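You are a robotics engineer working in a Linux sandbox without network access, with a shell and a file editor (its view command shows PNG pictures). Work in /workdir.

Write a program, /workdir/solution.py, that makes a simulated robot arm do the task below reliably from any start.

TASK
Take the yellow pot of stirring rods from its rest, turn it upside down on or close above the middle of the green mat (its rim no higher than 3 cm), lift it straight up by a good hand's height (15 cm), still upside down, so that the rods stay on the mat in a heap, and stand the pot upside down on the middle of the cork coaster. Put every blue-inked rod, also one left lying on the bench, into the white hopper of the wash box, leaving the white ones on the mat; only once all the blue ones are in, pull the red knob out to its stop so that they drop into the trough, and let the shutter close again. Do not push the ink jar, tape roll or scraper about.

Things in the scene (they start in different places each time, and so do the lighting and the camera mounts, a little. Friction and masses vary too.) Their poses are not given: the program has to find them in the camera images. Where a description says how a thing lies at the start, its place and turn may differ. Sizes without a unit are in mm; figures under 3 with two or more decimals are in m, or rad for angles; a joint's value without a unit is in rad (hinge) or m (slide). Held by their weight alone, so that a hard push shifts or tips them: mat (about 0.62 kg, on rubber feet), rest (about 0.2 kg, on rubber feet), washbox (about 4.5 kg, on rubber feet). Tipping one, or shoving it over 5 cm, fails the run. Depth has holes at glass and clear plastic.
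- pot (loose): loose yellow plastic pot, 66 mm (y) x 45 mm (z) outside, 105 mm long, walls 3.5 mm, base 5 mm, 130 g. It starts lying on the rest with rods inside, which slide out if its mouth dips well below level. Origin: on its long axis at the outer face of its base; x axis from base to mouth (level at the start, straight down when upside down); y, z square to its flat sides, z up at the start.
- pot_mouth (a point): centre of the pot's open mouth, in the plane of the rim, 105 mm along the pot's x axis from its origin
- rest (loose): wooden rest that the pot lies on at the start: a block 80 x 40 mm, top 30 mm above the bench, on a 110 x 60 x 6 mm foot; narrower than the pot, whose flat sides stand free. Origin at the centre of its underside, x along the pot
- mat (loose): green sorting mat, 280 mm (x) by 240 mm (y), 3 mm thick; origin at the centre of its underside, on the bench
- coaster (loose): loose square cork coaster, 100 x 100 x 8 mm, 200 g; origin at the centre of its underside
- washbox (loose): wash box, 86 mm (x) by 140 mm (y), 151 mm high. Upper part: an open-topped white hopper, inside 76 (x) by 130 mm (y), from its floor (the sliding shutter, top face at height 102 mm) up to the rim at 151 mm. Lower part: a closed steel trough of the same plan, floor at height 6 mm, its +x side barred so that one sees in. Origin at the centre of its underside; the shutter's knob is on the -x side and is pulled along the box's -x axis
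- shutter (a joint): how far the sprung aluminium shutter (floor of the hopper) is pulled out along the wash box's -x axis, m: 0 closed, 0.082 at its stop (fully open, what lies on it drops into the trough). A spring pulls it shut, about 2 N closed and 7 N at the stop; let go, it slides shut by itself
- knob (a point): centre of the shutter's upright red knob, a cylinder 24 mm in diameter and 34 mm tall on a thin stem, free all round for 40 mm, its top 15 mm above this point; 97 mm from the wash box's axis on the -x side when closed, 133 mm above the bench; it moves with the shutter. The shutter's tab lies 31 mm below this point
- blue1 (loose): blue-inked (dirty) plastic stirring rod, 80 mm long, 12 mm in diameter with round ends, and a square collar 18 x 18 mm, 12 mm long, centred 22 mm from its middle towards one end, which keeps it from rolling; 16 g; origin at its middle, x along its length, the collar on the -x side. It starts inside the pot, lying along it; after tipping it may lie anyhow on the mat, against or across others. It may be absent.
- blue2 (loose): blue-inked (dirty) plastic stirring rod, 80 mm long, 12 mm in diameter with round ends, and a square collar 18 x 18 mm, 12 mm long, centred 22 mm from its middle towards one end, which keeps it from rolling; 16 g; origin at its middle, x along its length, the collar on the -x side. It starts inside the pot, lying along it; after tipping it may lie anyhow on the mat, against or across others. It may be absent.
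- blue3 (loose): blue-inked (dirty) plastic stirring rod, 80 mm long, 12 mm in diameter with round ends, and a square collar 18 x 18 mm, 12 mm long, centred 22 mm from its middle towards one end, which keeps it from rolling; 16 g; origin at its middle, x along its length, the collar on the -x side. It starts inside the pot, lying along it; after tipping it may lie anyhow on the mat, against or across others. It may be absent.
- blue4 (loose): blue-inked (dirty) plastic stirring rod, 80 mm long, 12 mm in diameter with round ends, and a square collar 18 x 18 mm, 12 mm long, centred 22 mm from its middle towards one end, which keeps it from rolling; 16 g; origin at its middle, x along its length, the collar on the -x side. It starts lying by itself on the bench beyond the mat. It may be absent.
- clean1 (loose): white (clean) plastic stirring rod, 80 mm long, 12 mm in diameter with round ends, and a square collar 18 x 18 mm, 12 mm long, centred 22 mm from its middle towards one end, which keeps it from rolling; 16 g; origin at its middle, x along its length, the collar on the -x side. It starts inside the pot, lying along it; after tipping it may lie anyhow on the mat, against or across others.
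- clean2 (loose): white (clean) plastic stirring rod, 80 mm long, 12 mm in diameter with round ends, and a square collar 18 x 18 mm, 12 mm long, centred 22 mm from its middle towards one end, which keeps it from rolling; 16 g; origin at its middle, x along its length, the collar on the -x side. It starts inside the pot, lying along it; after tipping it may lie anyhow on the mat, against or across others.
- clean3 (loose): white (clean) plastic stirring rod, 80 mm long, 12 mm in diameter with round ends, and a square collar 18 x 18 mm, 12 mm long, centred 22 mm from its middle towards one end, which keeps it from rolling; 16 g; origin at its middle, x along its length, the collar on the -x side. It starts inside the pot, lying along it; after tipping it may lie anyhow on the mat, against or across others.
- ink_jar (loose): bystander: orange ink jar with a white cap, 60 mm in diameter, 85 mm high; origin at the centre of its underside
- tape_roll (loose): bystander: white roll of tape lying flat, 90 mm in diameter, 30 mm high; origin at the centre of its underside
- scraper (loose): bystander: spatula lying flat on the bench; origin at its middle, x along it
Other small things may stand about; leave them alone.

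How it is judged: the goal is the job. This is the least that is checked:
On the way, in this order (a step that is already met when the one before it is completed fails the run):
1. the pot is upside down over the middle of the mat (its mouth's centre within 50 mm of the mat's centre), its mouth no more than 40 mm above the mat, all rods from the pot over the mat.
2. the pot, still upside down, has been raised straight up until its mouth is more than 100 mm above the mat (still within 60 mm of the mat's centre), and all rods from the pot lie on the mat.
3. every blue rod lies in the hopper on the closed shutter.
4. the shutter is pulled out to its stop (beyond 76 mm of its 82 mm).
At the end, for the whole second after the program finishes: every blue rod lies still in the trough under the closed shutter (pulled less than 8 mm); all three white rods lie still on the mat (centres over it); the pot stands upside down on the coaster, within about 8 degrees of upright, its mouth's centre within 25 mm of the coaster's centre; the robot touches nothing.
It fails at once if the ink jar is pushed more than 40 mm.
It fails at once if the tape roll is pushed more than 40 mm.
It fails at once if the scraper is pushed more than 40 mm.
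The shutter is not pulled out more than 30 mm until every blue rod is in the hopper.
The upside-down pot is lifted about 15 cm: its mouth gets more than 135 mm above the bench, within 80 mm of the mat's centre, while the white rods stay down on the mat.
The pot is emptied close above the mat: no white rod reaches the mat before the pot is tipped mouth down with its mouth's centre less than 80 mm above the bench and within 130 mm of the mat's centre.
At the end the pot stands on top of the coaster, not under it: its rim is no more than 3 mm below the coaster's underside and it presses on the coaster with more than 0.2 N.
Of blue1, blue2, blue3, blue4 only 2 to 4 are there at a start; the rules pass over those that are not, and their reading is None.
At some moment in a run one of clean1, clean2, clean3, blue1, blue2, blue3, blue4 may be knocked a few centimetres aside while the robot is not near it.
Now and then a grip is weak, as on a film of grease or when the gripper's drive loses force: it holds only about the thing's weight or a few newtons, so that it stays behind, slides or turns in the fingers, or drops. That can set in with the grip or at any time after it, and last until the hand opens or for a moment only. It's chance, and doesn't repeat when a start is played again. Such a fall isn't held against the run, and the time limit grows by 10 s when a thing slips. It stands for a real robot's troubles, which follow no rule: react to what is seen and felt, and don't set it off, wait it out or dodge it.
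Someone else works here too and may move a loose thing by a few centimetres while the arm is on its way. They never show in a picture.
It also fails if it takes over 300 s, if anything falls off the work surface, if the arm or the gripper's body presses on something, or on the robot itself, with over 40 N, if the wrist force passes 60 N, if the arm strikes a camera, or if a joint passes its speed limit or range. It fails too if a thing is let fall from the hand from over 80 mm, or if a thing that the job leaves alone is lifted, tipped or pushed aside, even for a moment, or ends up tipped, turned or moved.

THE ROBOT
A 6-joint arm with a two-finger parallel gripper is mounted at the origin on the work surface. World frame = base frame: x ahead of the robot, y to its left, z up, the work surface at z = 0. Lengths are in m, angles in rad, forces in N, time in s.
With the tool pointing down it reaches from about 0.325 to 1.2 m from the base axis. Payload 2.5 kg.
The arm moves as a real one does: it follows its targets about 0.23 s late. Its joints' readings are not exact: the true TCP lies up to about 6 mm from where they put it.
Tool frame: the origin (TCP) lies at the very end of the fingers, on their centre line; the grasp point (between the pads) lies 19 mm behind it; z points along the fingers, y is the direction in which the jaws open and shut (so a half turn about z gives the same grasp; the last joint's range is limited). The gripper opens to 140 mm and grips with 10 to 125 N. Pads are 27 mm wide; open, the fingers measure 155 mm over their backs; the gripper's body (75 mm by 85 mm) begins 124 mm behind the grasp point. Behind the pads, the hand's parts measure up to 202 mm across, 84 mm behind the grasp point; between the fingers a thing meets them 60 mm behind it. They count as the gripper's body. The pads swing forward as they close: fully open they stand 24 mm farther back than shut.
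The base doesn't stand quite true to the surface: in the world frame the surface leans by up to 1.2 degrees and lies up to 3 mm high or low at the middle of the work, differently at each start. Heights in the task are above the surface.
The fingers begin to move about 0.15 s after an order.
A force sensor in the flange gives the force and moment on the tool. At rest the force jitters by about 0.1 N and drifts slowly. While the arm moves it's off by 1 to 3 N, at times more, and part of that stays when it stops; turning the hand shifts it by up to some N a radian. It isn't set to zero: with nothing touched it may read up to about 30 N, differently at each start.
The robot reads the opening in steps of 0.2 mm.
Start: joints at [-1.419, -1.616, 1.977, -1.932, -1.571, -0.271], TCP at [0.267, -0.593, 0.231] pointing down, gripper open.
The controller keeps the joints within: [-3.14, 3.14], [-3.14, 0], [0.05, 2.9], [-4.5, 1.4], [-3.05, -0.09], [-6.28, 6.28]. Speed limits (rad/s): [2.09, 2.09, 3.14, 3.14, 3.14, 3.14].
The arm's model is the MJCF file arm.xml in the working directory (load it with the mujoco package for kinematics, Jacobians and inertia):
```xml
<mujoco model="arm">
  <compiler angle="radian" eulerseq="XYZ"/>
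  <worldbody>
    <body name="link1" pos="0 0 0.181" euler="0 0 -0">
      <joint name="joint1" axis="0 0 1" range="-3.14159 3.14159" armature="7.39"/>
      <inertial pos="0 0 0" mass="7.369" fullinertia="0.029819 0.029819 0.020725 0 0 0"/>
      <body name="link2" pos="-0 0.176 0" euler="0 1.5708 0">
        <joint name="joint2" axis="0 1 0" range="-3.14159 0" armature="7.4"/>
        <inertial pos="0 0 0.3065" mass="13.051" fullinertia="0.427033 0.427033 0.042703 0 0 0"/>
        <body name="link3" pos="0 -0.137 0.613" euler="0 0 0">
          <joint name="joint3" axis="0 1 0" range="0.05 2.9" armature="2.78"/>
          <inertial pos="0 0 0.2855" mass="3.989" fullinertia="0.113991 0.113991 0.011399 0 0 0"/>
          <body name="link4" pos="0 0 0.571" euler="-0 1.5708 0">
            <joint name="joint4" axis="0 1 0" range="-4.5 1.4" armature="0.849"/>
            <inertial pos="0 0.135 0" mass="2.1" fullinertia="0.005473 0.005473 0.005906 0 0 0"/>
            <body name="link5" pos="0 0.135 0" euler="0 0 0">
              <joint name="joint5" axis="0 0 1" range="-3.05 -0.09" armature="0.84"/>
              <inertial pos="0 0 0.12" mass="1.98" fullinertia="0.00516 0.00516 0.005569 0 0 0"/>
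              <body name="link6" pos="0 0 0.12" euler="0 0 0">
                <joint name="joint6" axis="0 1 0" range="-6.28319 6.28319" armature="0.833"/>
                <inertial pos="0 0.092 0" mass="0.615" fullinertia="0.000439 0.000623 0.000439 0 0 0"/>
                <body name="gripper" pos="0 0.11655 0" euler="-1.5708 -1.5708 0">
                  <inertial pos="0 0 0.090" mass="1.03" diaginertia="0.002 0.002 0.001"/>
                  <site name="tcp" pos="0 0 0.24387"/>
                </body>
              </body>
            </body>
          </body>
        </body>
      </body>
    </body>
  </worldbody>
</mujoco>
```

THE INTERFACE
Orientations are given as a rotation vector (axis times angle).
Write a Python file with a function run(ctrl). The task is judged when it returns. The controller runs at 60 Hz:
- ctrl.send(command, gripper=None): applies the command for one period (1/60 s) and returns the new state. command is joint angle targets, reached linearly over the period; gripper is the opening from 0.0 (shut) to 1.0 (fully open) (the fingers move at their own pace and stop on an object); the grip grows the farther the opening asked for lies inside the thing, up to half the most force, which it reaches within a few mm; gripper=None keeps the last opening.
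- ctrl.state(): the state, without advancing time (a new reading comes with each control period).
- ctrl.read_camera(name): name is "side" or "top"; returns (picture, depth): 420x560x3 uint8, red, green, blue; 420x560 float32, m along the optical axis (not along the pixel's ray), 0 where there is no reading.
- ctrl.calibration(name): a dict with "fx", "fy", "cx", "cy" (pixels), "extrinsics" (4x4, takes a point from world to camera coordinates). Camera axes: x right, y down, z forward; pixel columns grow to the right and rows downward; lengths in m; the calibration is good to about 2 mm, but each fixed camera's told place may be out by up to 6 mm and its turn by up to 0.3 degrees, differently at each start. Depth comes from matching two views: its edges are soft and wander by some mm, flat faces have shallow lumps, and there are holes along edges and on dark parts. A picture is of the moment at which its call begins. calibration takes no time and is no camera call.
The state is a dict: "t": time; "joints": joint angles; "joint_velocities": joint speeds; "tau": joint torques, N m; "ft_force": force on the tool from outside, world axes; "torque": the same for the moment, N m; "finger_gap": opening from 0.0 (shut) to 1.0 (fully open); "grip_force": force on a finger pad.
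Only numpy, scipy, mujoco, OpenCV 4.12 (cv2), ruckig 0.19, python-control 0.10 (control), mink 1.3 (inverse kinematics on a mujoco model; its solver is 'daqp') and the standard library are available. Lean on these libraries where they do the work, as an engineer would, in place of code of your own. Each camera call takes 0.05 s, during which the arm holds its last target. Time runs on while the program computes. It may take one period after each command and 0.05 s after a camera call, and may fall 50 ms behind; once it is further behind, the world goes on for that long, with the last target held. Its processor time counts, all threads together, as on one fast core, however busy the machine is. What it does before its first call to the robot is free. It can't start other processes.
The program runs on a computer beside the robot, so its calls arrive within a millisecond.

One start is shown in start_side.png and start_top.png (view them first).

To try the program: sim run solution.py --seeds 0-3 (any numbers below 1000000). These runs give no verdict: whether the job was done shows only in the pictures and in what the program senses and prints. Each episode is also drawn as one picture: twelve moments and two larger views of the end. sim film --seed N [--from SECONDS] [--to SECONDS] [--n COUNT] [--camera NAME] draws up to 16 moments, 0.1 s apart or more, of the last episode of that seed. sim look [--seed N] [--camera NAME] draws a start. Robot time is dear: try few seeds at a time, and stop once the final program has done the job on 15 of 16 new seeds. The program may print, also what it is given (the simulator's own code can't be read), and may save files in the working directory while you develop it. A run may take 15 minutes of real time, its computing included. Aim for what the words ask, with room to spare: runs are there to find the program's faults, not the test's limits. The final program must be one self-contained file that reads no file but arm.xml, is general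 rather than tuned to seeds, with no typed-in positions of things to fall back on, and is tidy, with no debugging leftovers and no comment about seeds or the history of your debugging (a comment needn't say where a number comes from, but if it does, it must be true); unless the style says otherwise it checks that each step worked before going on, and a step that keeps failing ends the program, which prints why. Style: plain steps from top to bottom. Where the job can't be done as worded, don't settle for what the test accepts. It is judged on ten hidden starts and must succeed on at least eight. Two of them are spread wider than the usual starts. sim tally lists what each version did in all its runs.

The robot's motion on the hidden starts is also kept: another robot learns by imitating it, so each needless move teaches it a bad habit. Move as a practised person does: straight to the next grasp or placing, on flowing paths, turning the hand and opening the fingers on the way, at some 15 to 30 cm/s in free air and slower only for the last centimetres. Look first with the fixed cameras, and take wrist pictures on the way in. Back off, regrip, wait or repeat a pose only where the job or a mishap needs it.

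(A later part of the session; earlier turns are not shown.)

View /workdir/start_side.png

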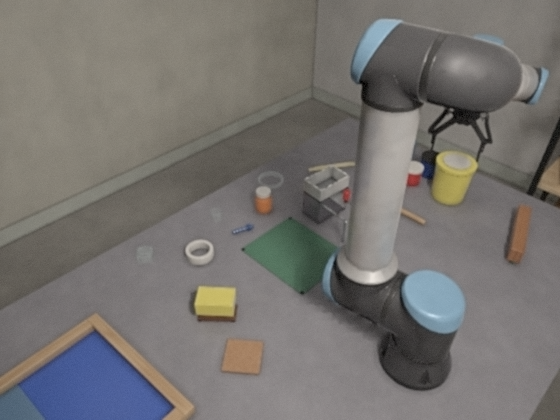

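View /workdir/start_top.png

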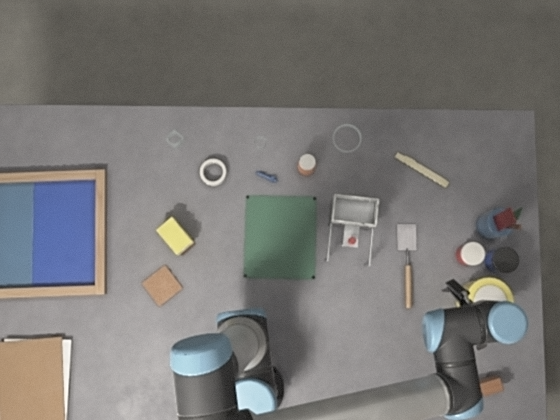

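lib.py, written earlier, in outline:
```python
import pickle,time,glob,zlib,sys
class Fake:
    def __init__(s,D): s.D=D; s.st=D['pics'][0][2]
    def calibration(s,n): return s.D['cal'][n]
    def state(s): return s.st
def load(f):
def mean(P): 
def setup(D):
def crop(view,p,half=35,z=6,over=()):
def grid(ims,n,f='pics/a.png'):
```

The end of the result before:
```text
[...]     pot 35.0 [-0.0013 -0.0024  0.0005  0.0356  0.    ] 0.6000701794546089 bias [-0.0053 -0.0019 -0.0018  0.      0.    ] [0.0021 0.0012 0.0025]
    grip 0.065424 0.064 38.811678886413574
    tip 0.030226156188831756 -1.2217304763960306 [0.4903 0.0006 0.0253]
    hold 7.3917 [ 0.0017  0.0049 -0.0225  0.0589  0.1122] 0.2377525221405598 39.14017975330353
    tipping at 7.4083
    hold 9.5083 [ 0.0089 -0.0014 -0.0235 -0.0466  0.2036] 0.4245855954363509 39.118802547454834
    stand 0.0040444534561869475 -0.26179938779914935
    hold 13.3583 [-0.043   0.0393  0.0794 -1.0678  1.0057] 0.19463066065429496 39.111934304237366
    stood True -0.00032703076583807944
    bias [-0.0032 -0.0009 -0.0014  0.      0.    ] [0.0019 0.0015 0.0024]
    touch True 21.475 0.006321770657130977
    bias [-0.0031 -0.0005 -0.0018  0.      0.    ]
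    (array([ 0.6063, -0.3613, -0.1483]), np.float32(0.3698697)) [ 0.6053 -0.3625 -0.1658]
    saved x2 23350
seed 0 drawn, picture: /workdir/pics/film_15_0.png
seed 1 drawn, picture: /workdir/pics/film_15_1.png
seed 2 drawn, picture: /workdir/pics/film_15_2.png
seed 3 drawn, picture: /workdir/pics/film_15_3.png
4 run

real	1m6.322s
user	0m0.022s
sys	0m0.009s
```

```bash
cd /workdir; cat > t5.py <<'E'
from lib import *
ims=[];hp=[]
for f in ('20054','14462','23350'):
    D=load(f'data/x2_{f}.pkl'); cams,arm,mat,_=setup(D); cd={c.name:c for c in cams}
    P=[p for p in D['pics'][4:]]
    for nm in ('top','side'):
      L=[p for p in P if p[0]==nm]
      for p in L[:4]+[L[4],L[9]]:
        arm.state=p[2]; v=View(cd[nm],p[3].astype(np.float32),p[4],arm)
        ims.append(crop(v,arm.pose[:3],38,4,[(q,(0,0,255)) for q in hand_shapes(arm.pose,arm.gap)[:2]]))
      for tag in ('heap','away'):
        Q=[p for p in L if p[1]==tag]; arm.state=Q[0][2]; hp.append(crop(View(cd[nm],*mean(Q),arm),np.r_[mat[:2],0],38,5))
grid(ims,6); grid(hp,4,'pics/b.png')
E
python t5.py
```

View /workdir/pics/a.png

View /workdir/pics/b.png

View /workdir/pics/film_15_0.png

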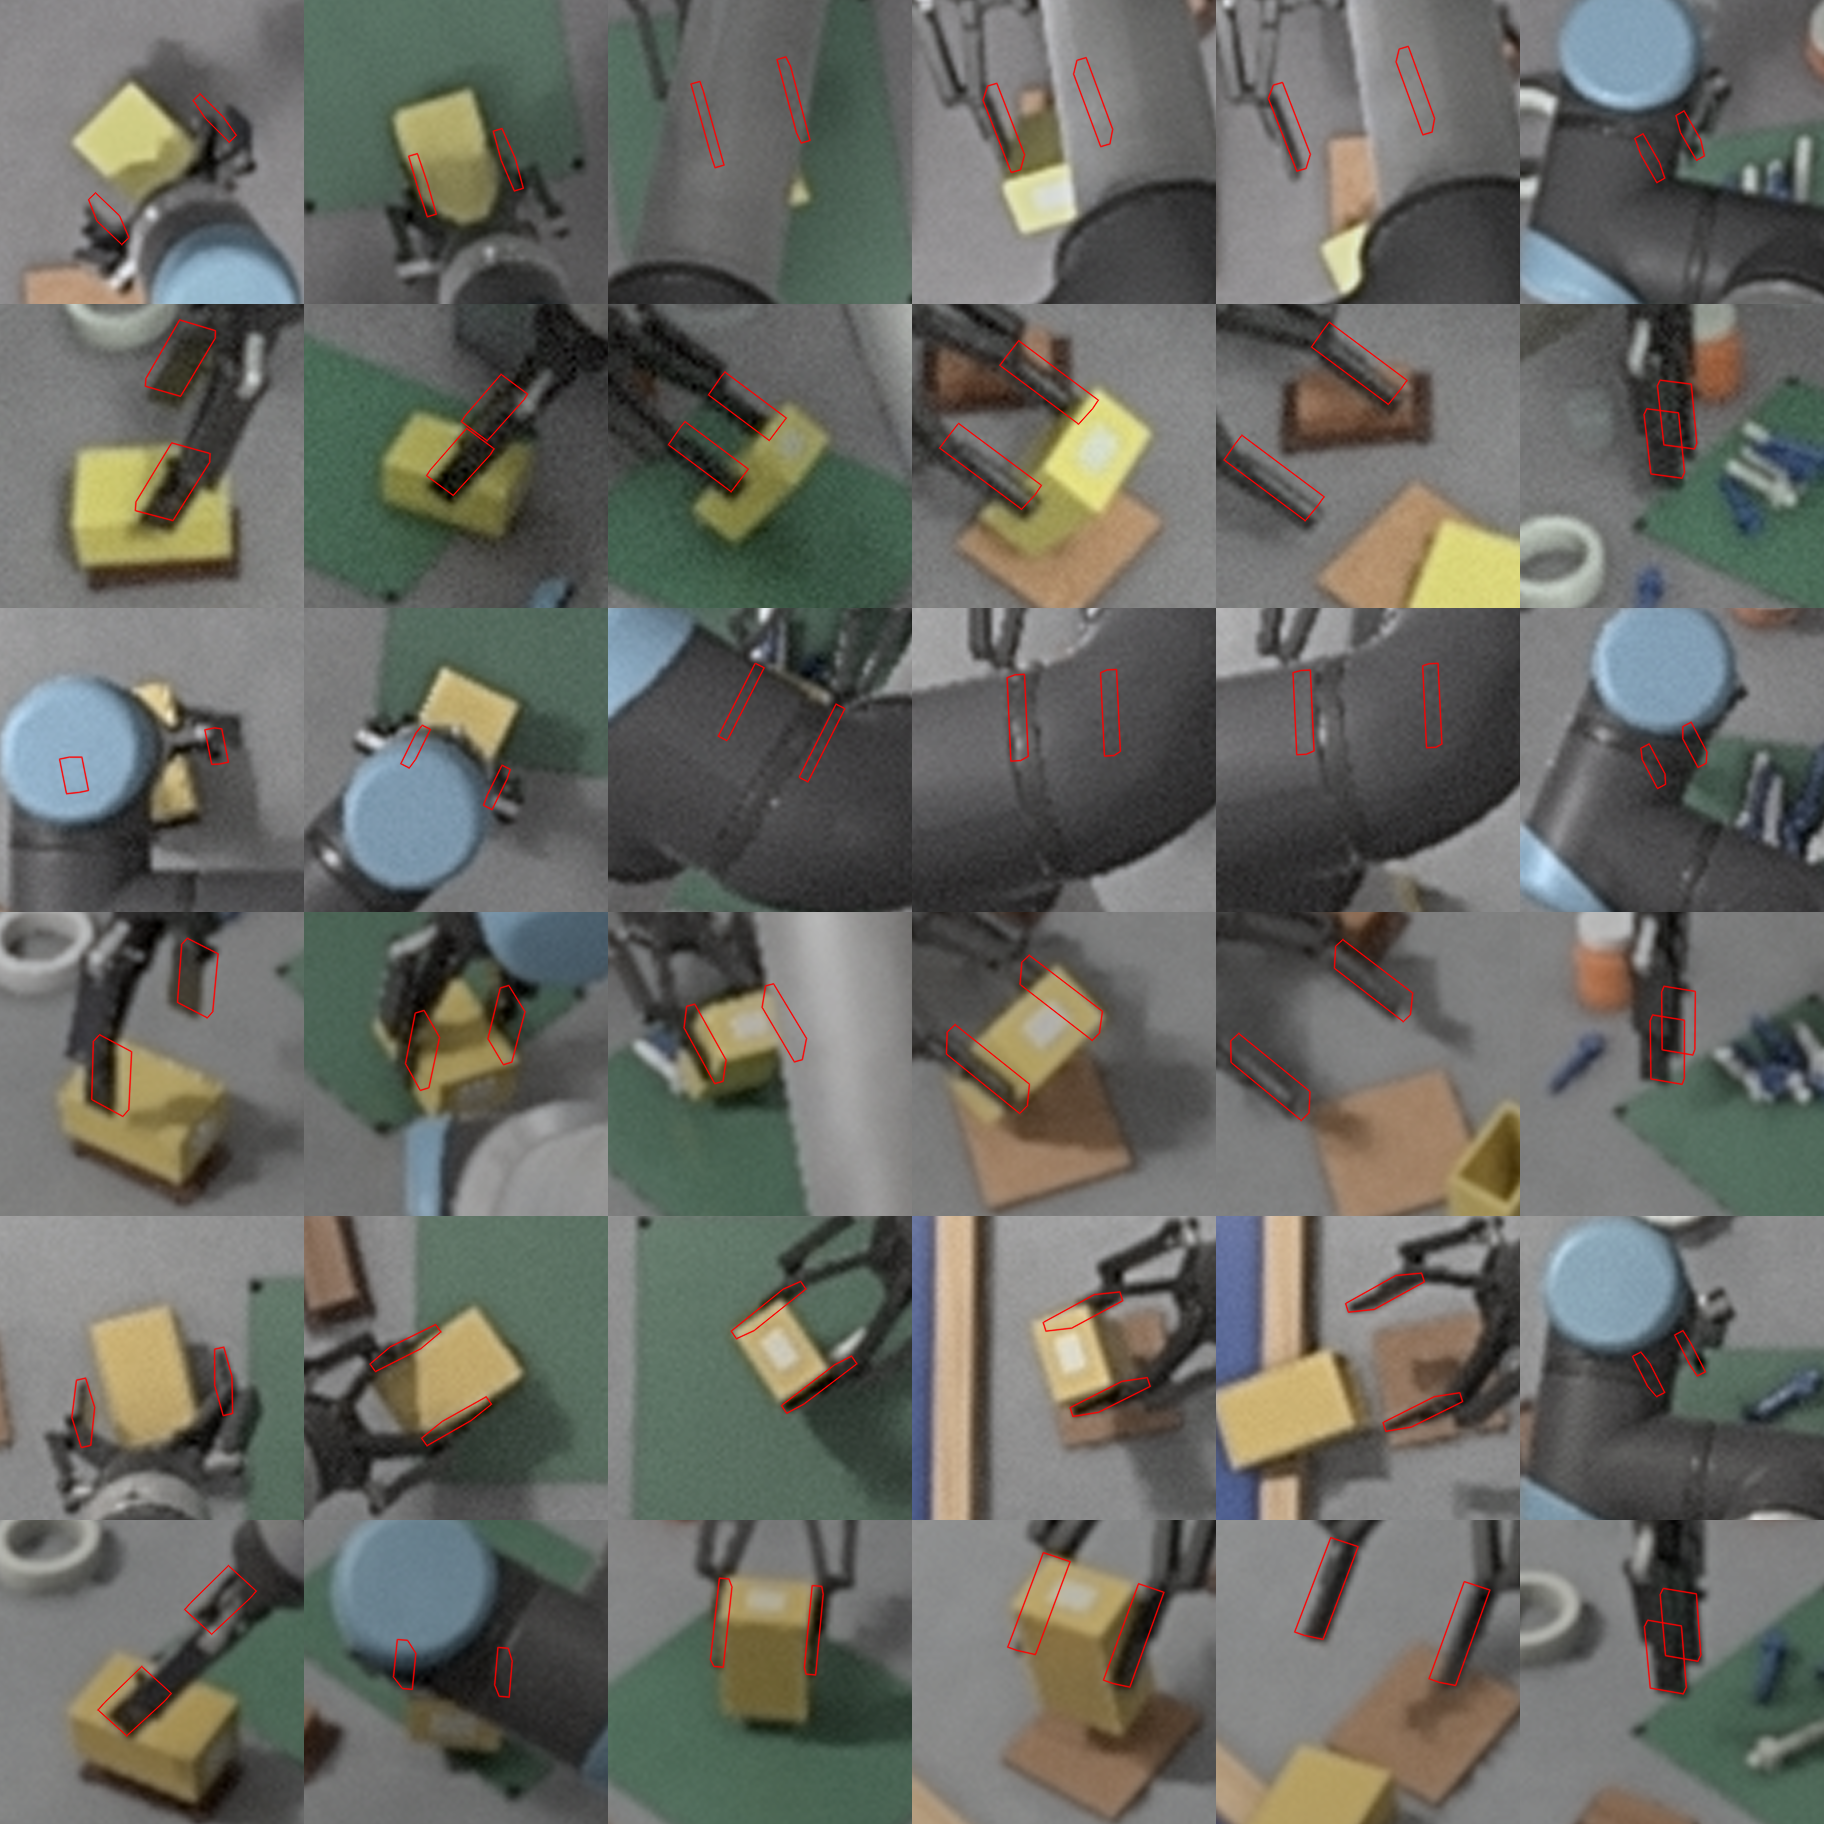

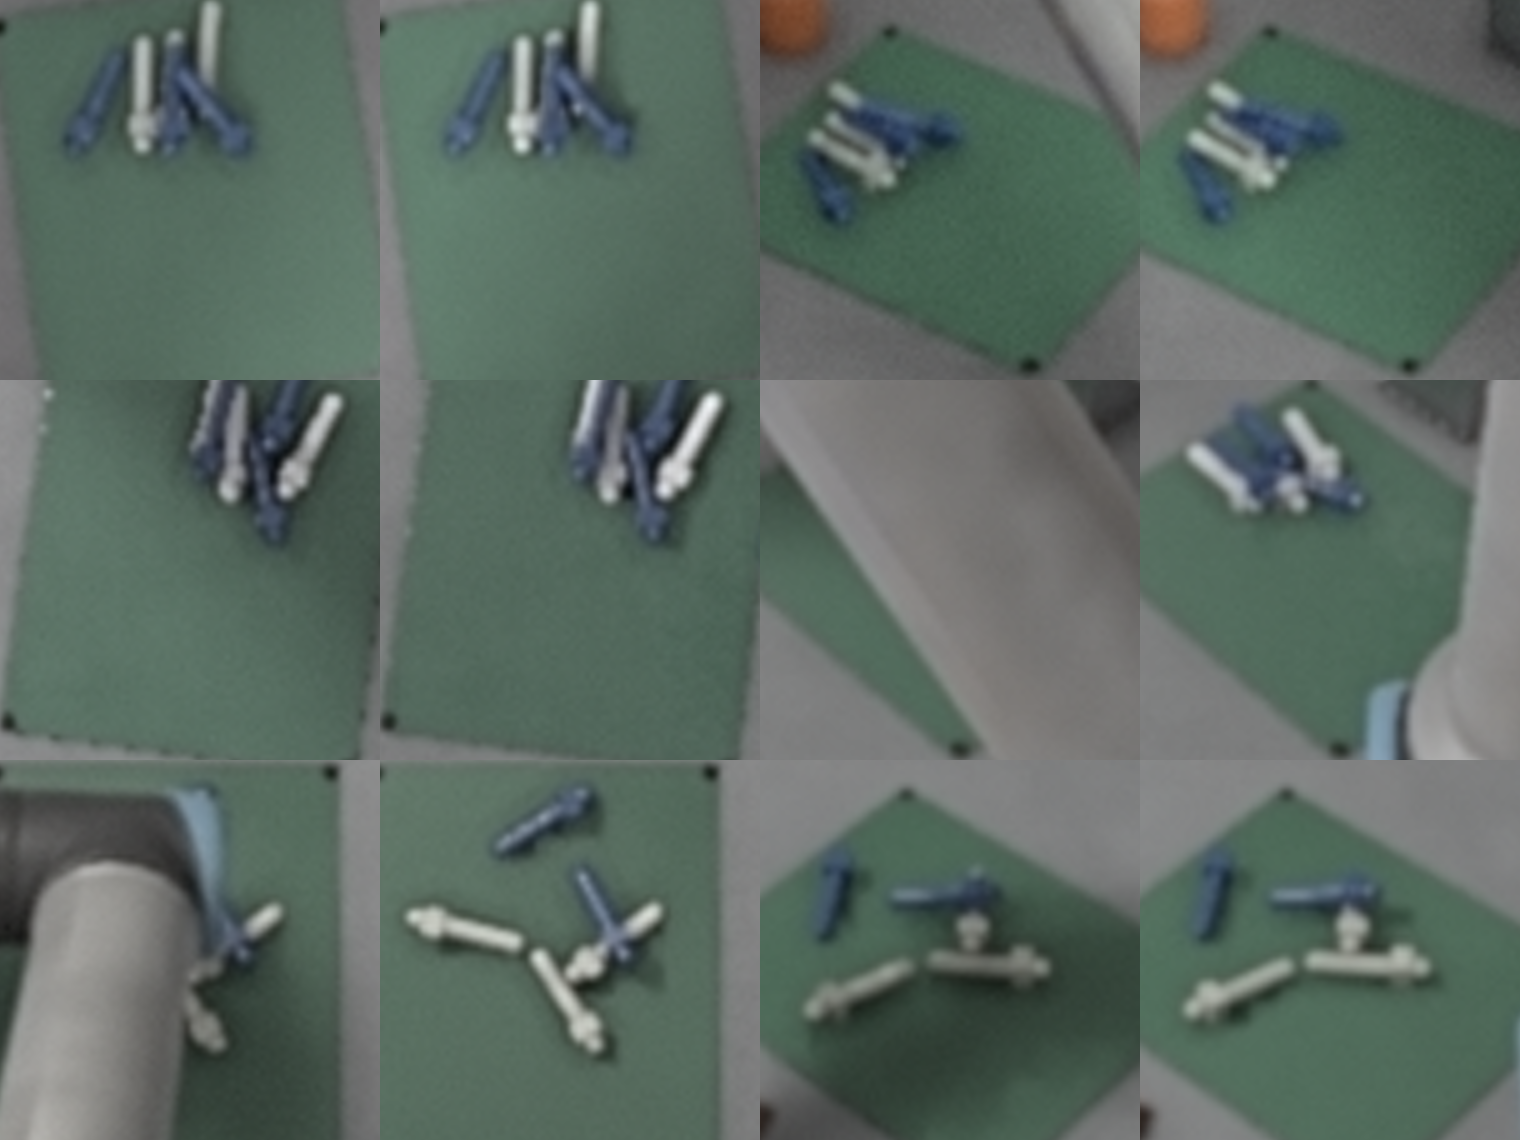

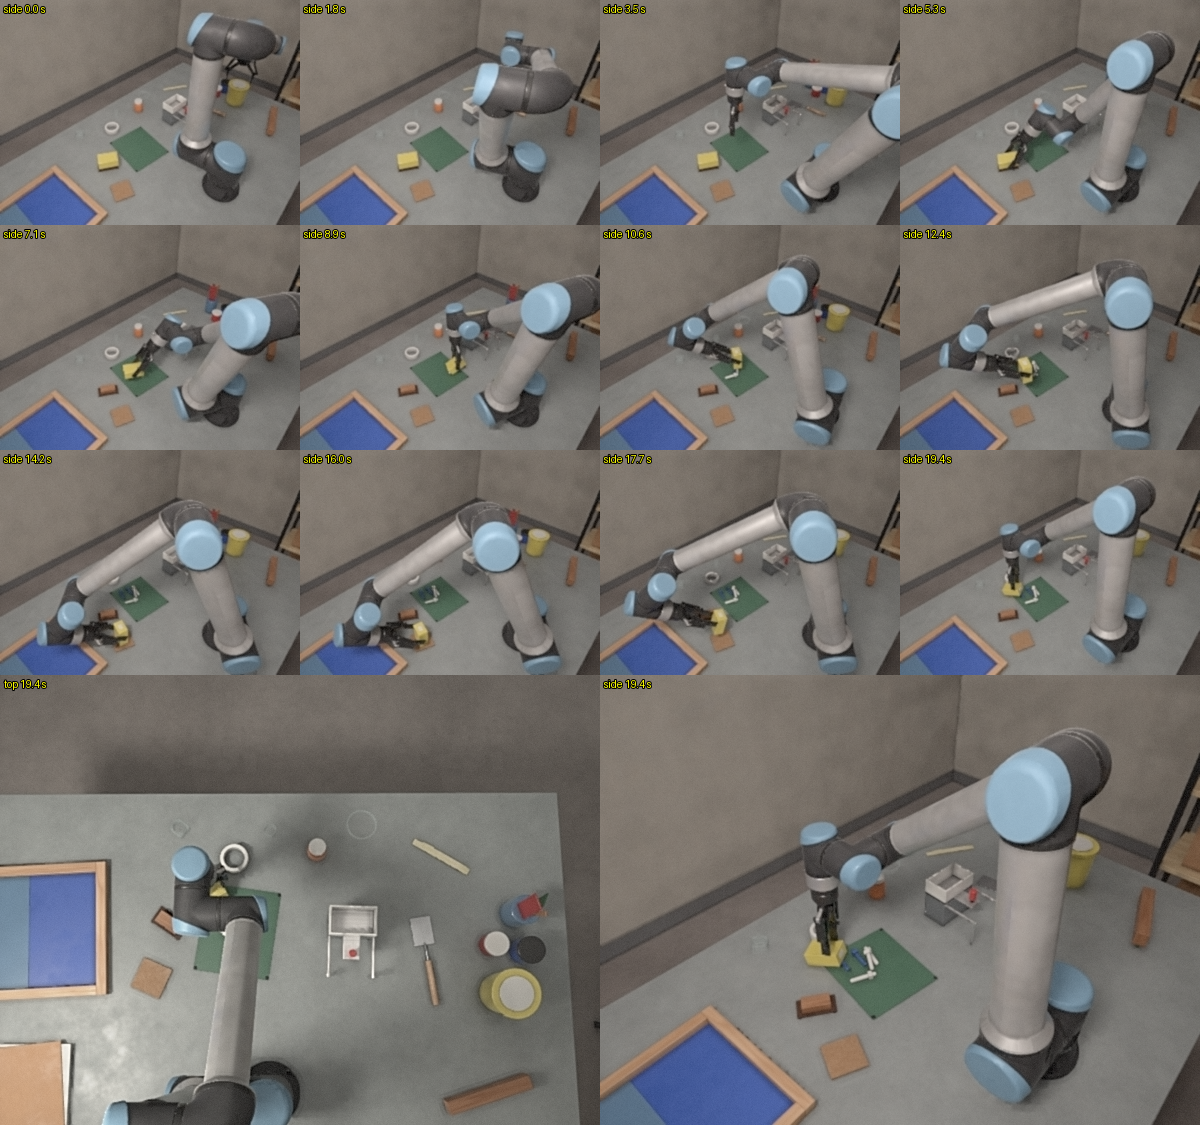

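```bash
cd /workdir; sim film --seed 3 --from 13.5 --to 15.7 --n 12 --camera side; cat > t6.py <<'E'
from lib import *
import matplotlib; matplotlib.use('Agg'); import matplotlib.pyplot as plt
fs=sys.argv[1:]; fig,ax=plt.subplots(3*len(fs),1,figsize=(18,4.5*len(fs)),sharex=True)
for i,f in enumerate(fs):
    D=load(f); cams,arm,mat,_=setup(D); L=[l[0] for l in D['log']]; t=np.array([l['t'] for l in L]); P=[]
    for l in L: arm.state=l; P.append(arm.pose)
    P=np.array(P); F=np.array([l['ft_force'] for l in L]); 
    ax[3*i].plot(t,F-F[0]); ax[3*i+1].plot(t,[l['grip_force'] for l in L],t,[l['finger_gap']*140 for l in L]); ax[3*i+2].plot(t,P[:,2]*1000,t,np.degrees(P[:,4]))
for a in ax: a.grid()
plt.tight_layout(); plt.savefig('pics/a.png',dpi=90)
E
python t6.py data/x2_20054.pkl data/x2_14462.pkl data/x2_23350.pkl
```

View /workdir/pics/a.png

```text
picture: /workdir/pics/part_2_3.png
```

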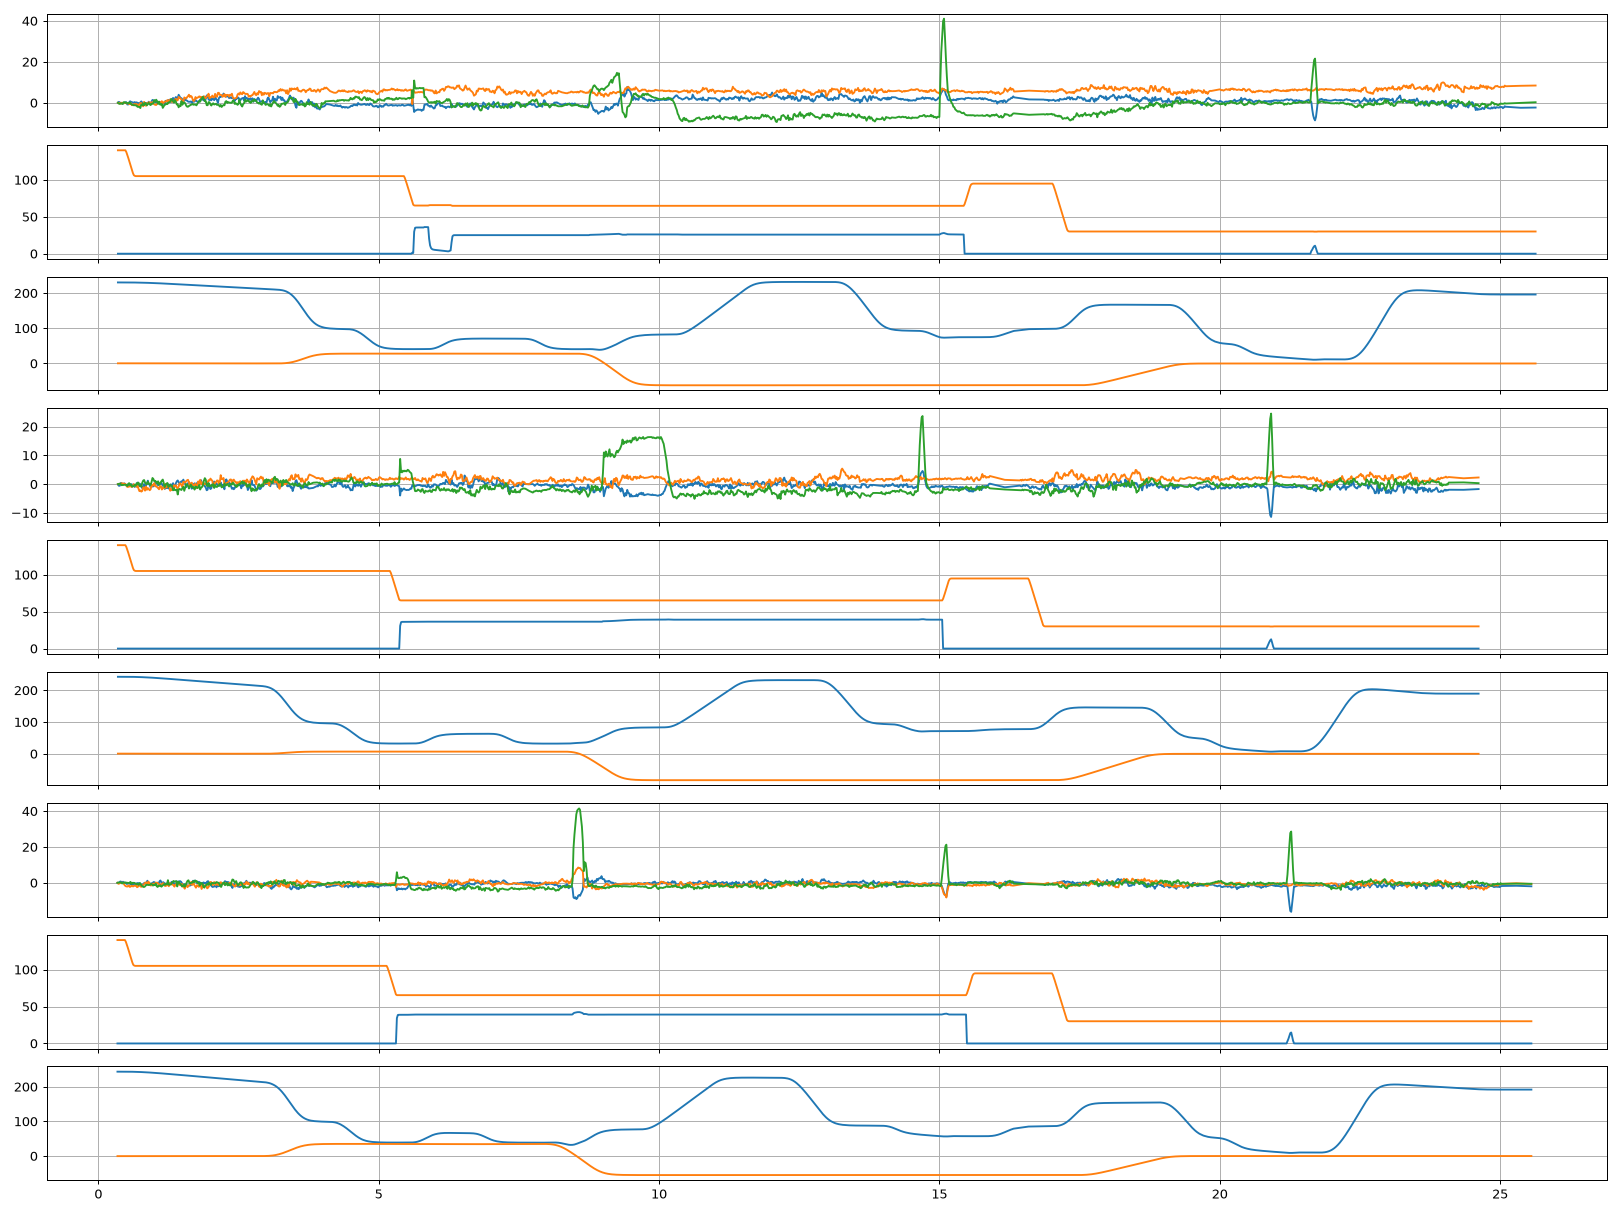

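```bash
cd /workdir; cat > src/x3.py <<'E'

def job(ctrl):
    sc=Scene(ctrl); arm=sc.arm
    def snap(tag,n=1):
        ctrl.tag=tag; v=sc.look(n); ctrl.notes.append((tag,arm.state['t'],arm.pose,arm.gap,arm.bias)); ctrl.tag=''; return v
    M=sc.mat[:2]+[.08,0]
    def touch(p,lo):
        arm.go(np.r_[p[:2],lo+.025,p[3:]],.15); arm.settle(); arm.go(raised(arm.aim,-.04),.008); arm.run(4.6)
        r=arm.feel_way(); print('touch',r,arm.pose,arm.gap); ctrl.notes.append(('contact',arm.state['t'],arm.pose,arm.gap,arm.bias))
    arm.gap_order=.06
    arm.go(np.r_[M,.22,0,0]); arm.go(np.r_[M,.06,0,.55],overlap=.6); arm.settle(); snap('a',3)
    arm.go(np.r_[M,.06,1.2,.55]); arm.run(.5); snap('moving'); arm.settle(); snap('b',3)
    arm.gap_order=.12; arm.go(np.r_[M,.06,-1.,.55]); arm.settle(); snap('c',3)
    arm.gap_order=.06; arm.go(np.r_[M,.06,-1.,-.8]); arm.settle(); snap('d',3)
    arm.gap_order=.03; arm.go(np.r_[M,.06,-.7,0]); arm.settle(); snap('e',3); touch(arm.aim,.003); snap('f',3)
    arm.go(raised(arm.aim,.02)); arm.gap_order=.12; arm.run(); touch(arm.aim,-.012)
    arm.go(raised(arm.aim,.04)); arm.gap_order=.03; arm.go(np.r_[sc.mat[:2]+[-.03,.06],.05,-.7,0]); touch(arm.aim,.003); snap('g',3)
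    arm.go(raised(arm.aim,.03)); arm.go(np.r_[sc.coaster[:2],.15,.5,0]); touch(arm.aim,.008); snap('h',3)
    arm.go(raised(arm.aim,.07)); arm.gap_order=.06; arm.go(arm.aim+[0,0,0,.8,.4]); arm.settle(); snap('i',3)
def run(ctrl):
    np.set_printoptions(precision=4,suppress=True)
    r=Rec(ctrl)
    try: job(r)
    finally: r.save('x3')
E
cat src/[a-g]_*.py src/rec.py src/x3.py > exp.py; time sim run exp.py --seeds 1,3,6; cat > t7.py <<'E'
from lib import *
ims=[]
for f in sorted(glob.glob('data/x3_*')):
    D=load(f); cams,arm,mat,_=setup(D); print(f)
    for tag in ['a','moving','b','c','d','e','f','g','h','i']:
        W=np.eye(3)/.05**2; g=np.zeros(3); o=[]
        for c in cams:
            P=[p for p in D['pics'] if p[0]==c.name and p[1]==tag]; arm.state=P[0][2]; v=View(c,*mean(P),arm); J=c.slope(v.pose[:3])
            sh,w=find_fingertips(v,J@J.T*.006**2); W+=J.T@w@J; g+=J.T@w@sh; o+=[sh,np.linalg.eigvalsh(w).round(1)]
            if '23350' in f and tag!='moving': ims.append(crop(v,v.pose[:3]+[0,0,.02],25,6,[(q+np.linalg.pinv(J)@sh,(0,0,255)) for q in hand_shapes(v.pose,v.gap)[:2]]))
        print(tag,(np.linalg.solve(W,g)*1000).round(1),(np.sqrt(np.diag(np.linalg.inv(W)))*1000).round(1),*o)
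grid(ims,6)
E
python t7.py
```

View /workdir/pics/a.png

```text
seed 1: stopped at 20.65 s: the force at the wrist passed 60 N (20.65 s, 0.12 s of it while the program computed)
  peaks (forces smoothed over 0.04 s; joint_speed as a share of its limit): {'wrist_N': 64.6, 'joint_speed': 0.58}
  printed:
    touch True [ 0.6611 -0.073   0.0119 -0.7     0.0002] 0.03008
    touch True [ 0.6611 -0.073  -0.0038 -0.7     0.0002] 0.119944
seed 3: stopped at 21.18 s: the force at the wrist passed 60 N (21.18 s, 0.11 s of it while the program computed)
  peaks (forces smoothed over 0.04 s; joint_speed as a share of its limit): {'wrist_N': 65.23, 'joint_speed': 0.61}; upsets: ['mat was moved 25 mm at 2.3 s']
  printed:
    touch True [ 0.5704  0.0006  0.0098 -0.7     0.0002] 0.03008
    touch True [ 0.5705  0.0006 -0.006  -0.7     0.0003] 0.119944
seed 6: stopped at 24.10 s: the force at the wrist passed 60 N (24.1 s, 0.12 s of it while the program computed)
  peaks (forces smoothed over 0.04 s; joint_speed as a share of its limit): {'wrist_N': 68.81, 'joint_speed': 0.62}; upsets: ['clean1 knocked at 21.8 s']
  printed:
    touch True [ 0.5263  0.0525 -0.0025 -0.7     0.0002] 0.03008
    touch True [ 0.5263  0.0525 -0.0183 -0.7     0.0003] 0.119944
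seed 1 drawn, picture: /workdir/pics/film_18_1.png
seed 3 drawn, picture: /workdir/pics/film_18_3.png
seed 6 drawn, picture: /workdir/pics/film_18_6.png
3 run

real	0m37.943s
user	0m0.034s
sys	0m0.005s
Traceback (most recent call last):
  File "/workdir/t7.py", line 12, in <module>
    grid(ims,6)
    ~~~~^^^^^^^
  File "/workdir/lib.py", line 29, in grid
    ims=list(ims)+[np.zeros_like(ims[0])]*(-len(ims)%n); cv2.imwrite(f,np.vstack([np.hstack(ims[i:i+n]) for i in range(0,len(ims),n)]))
                                 ~~~^^^
IndexError: list index out of range
```

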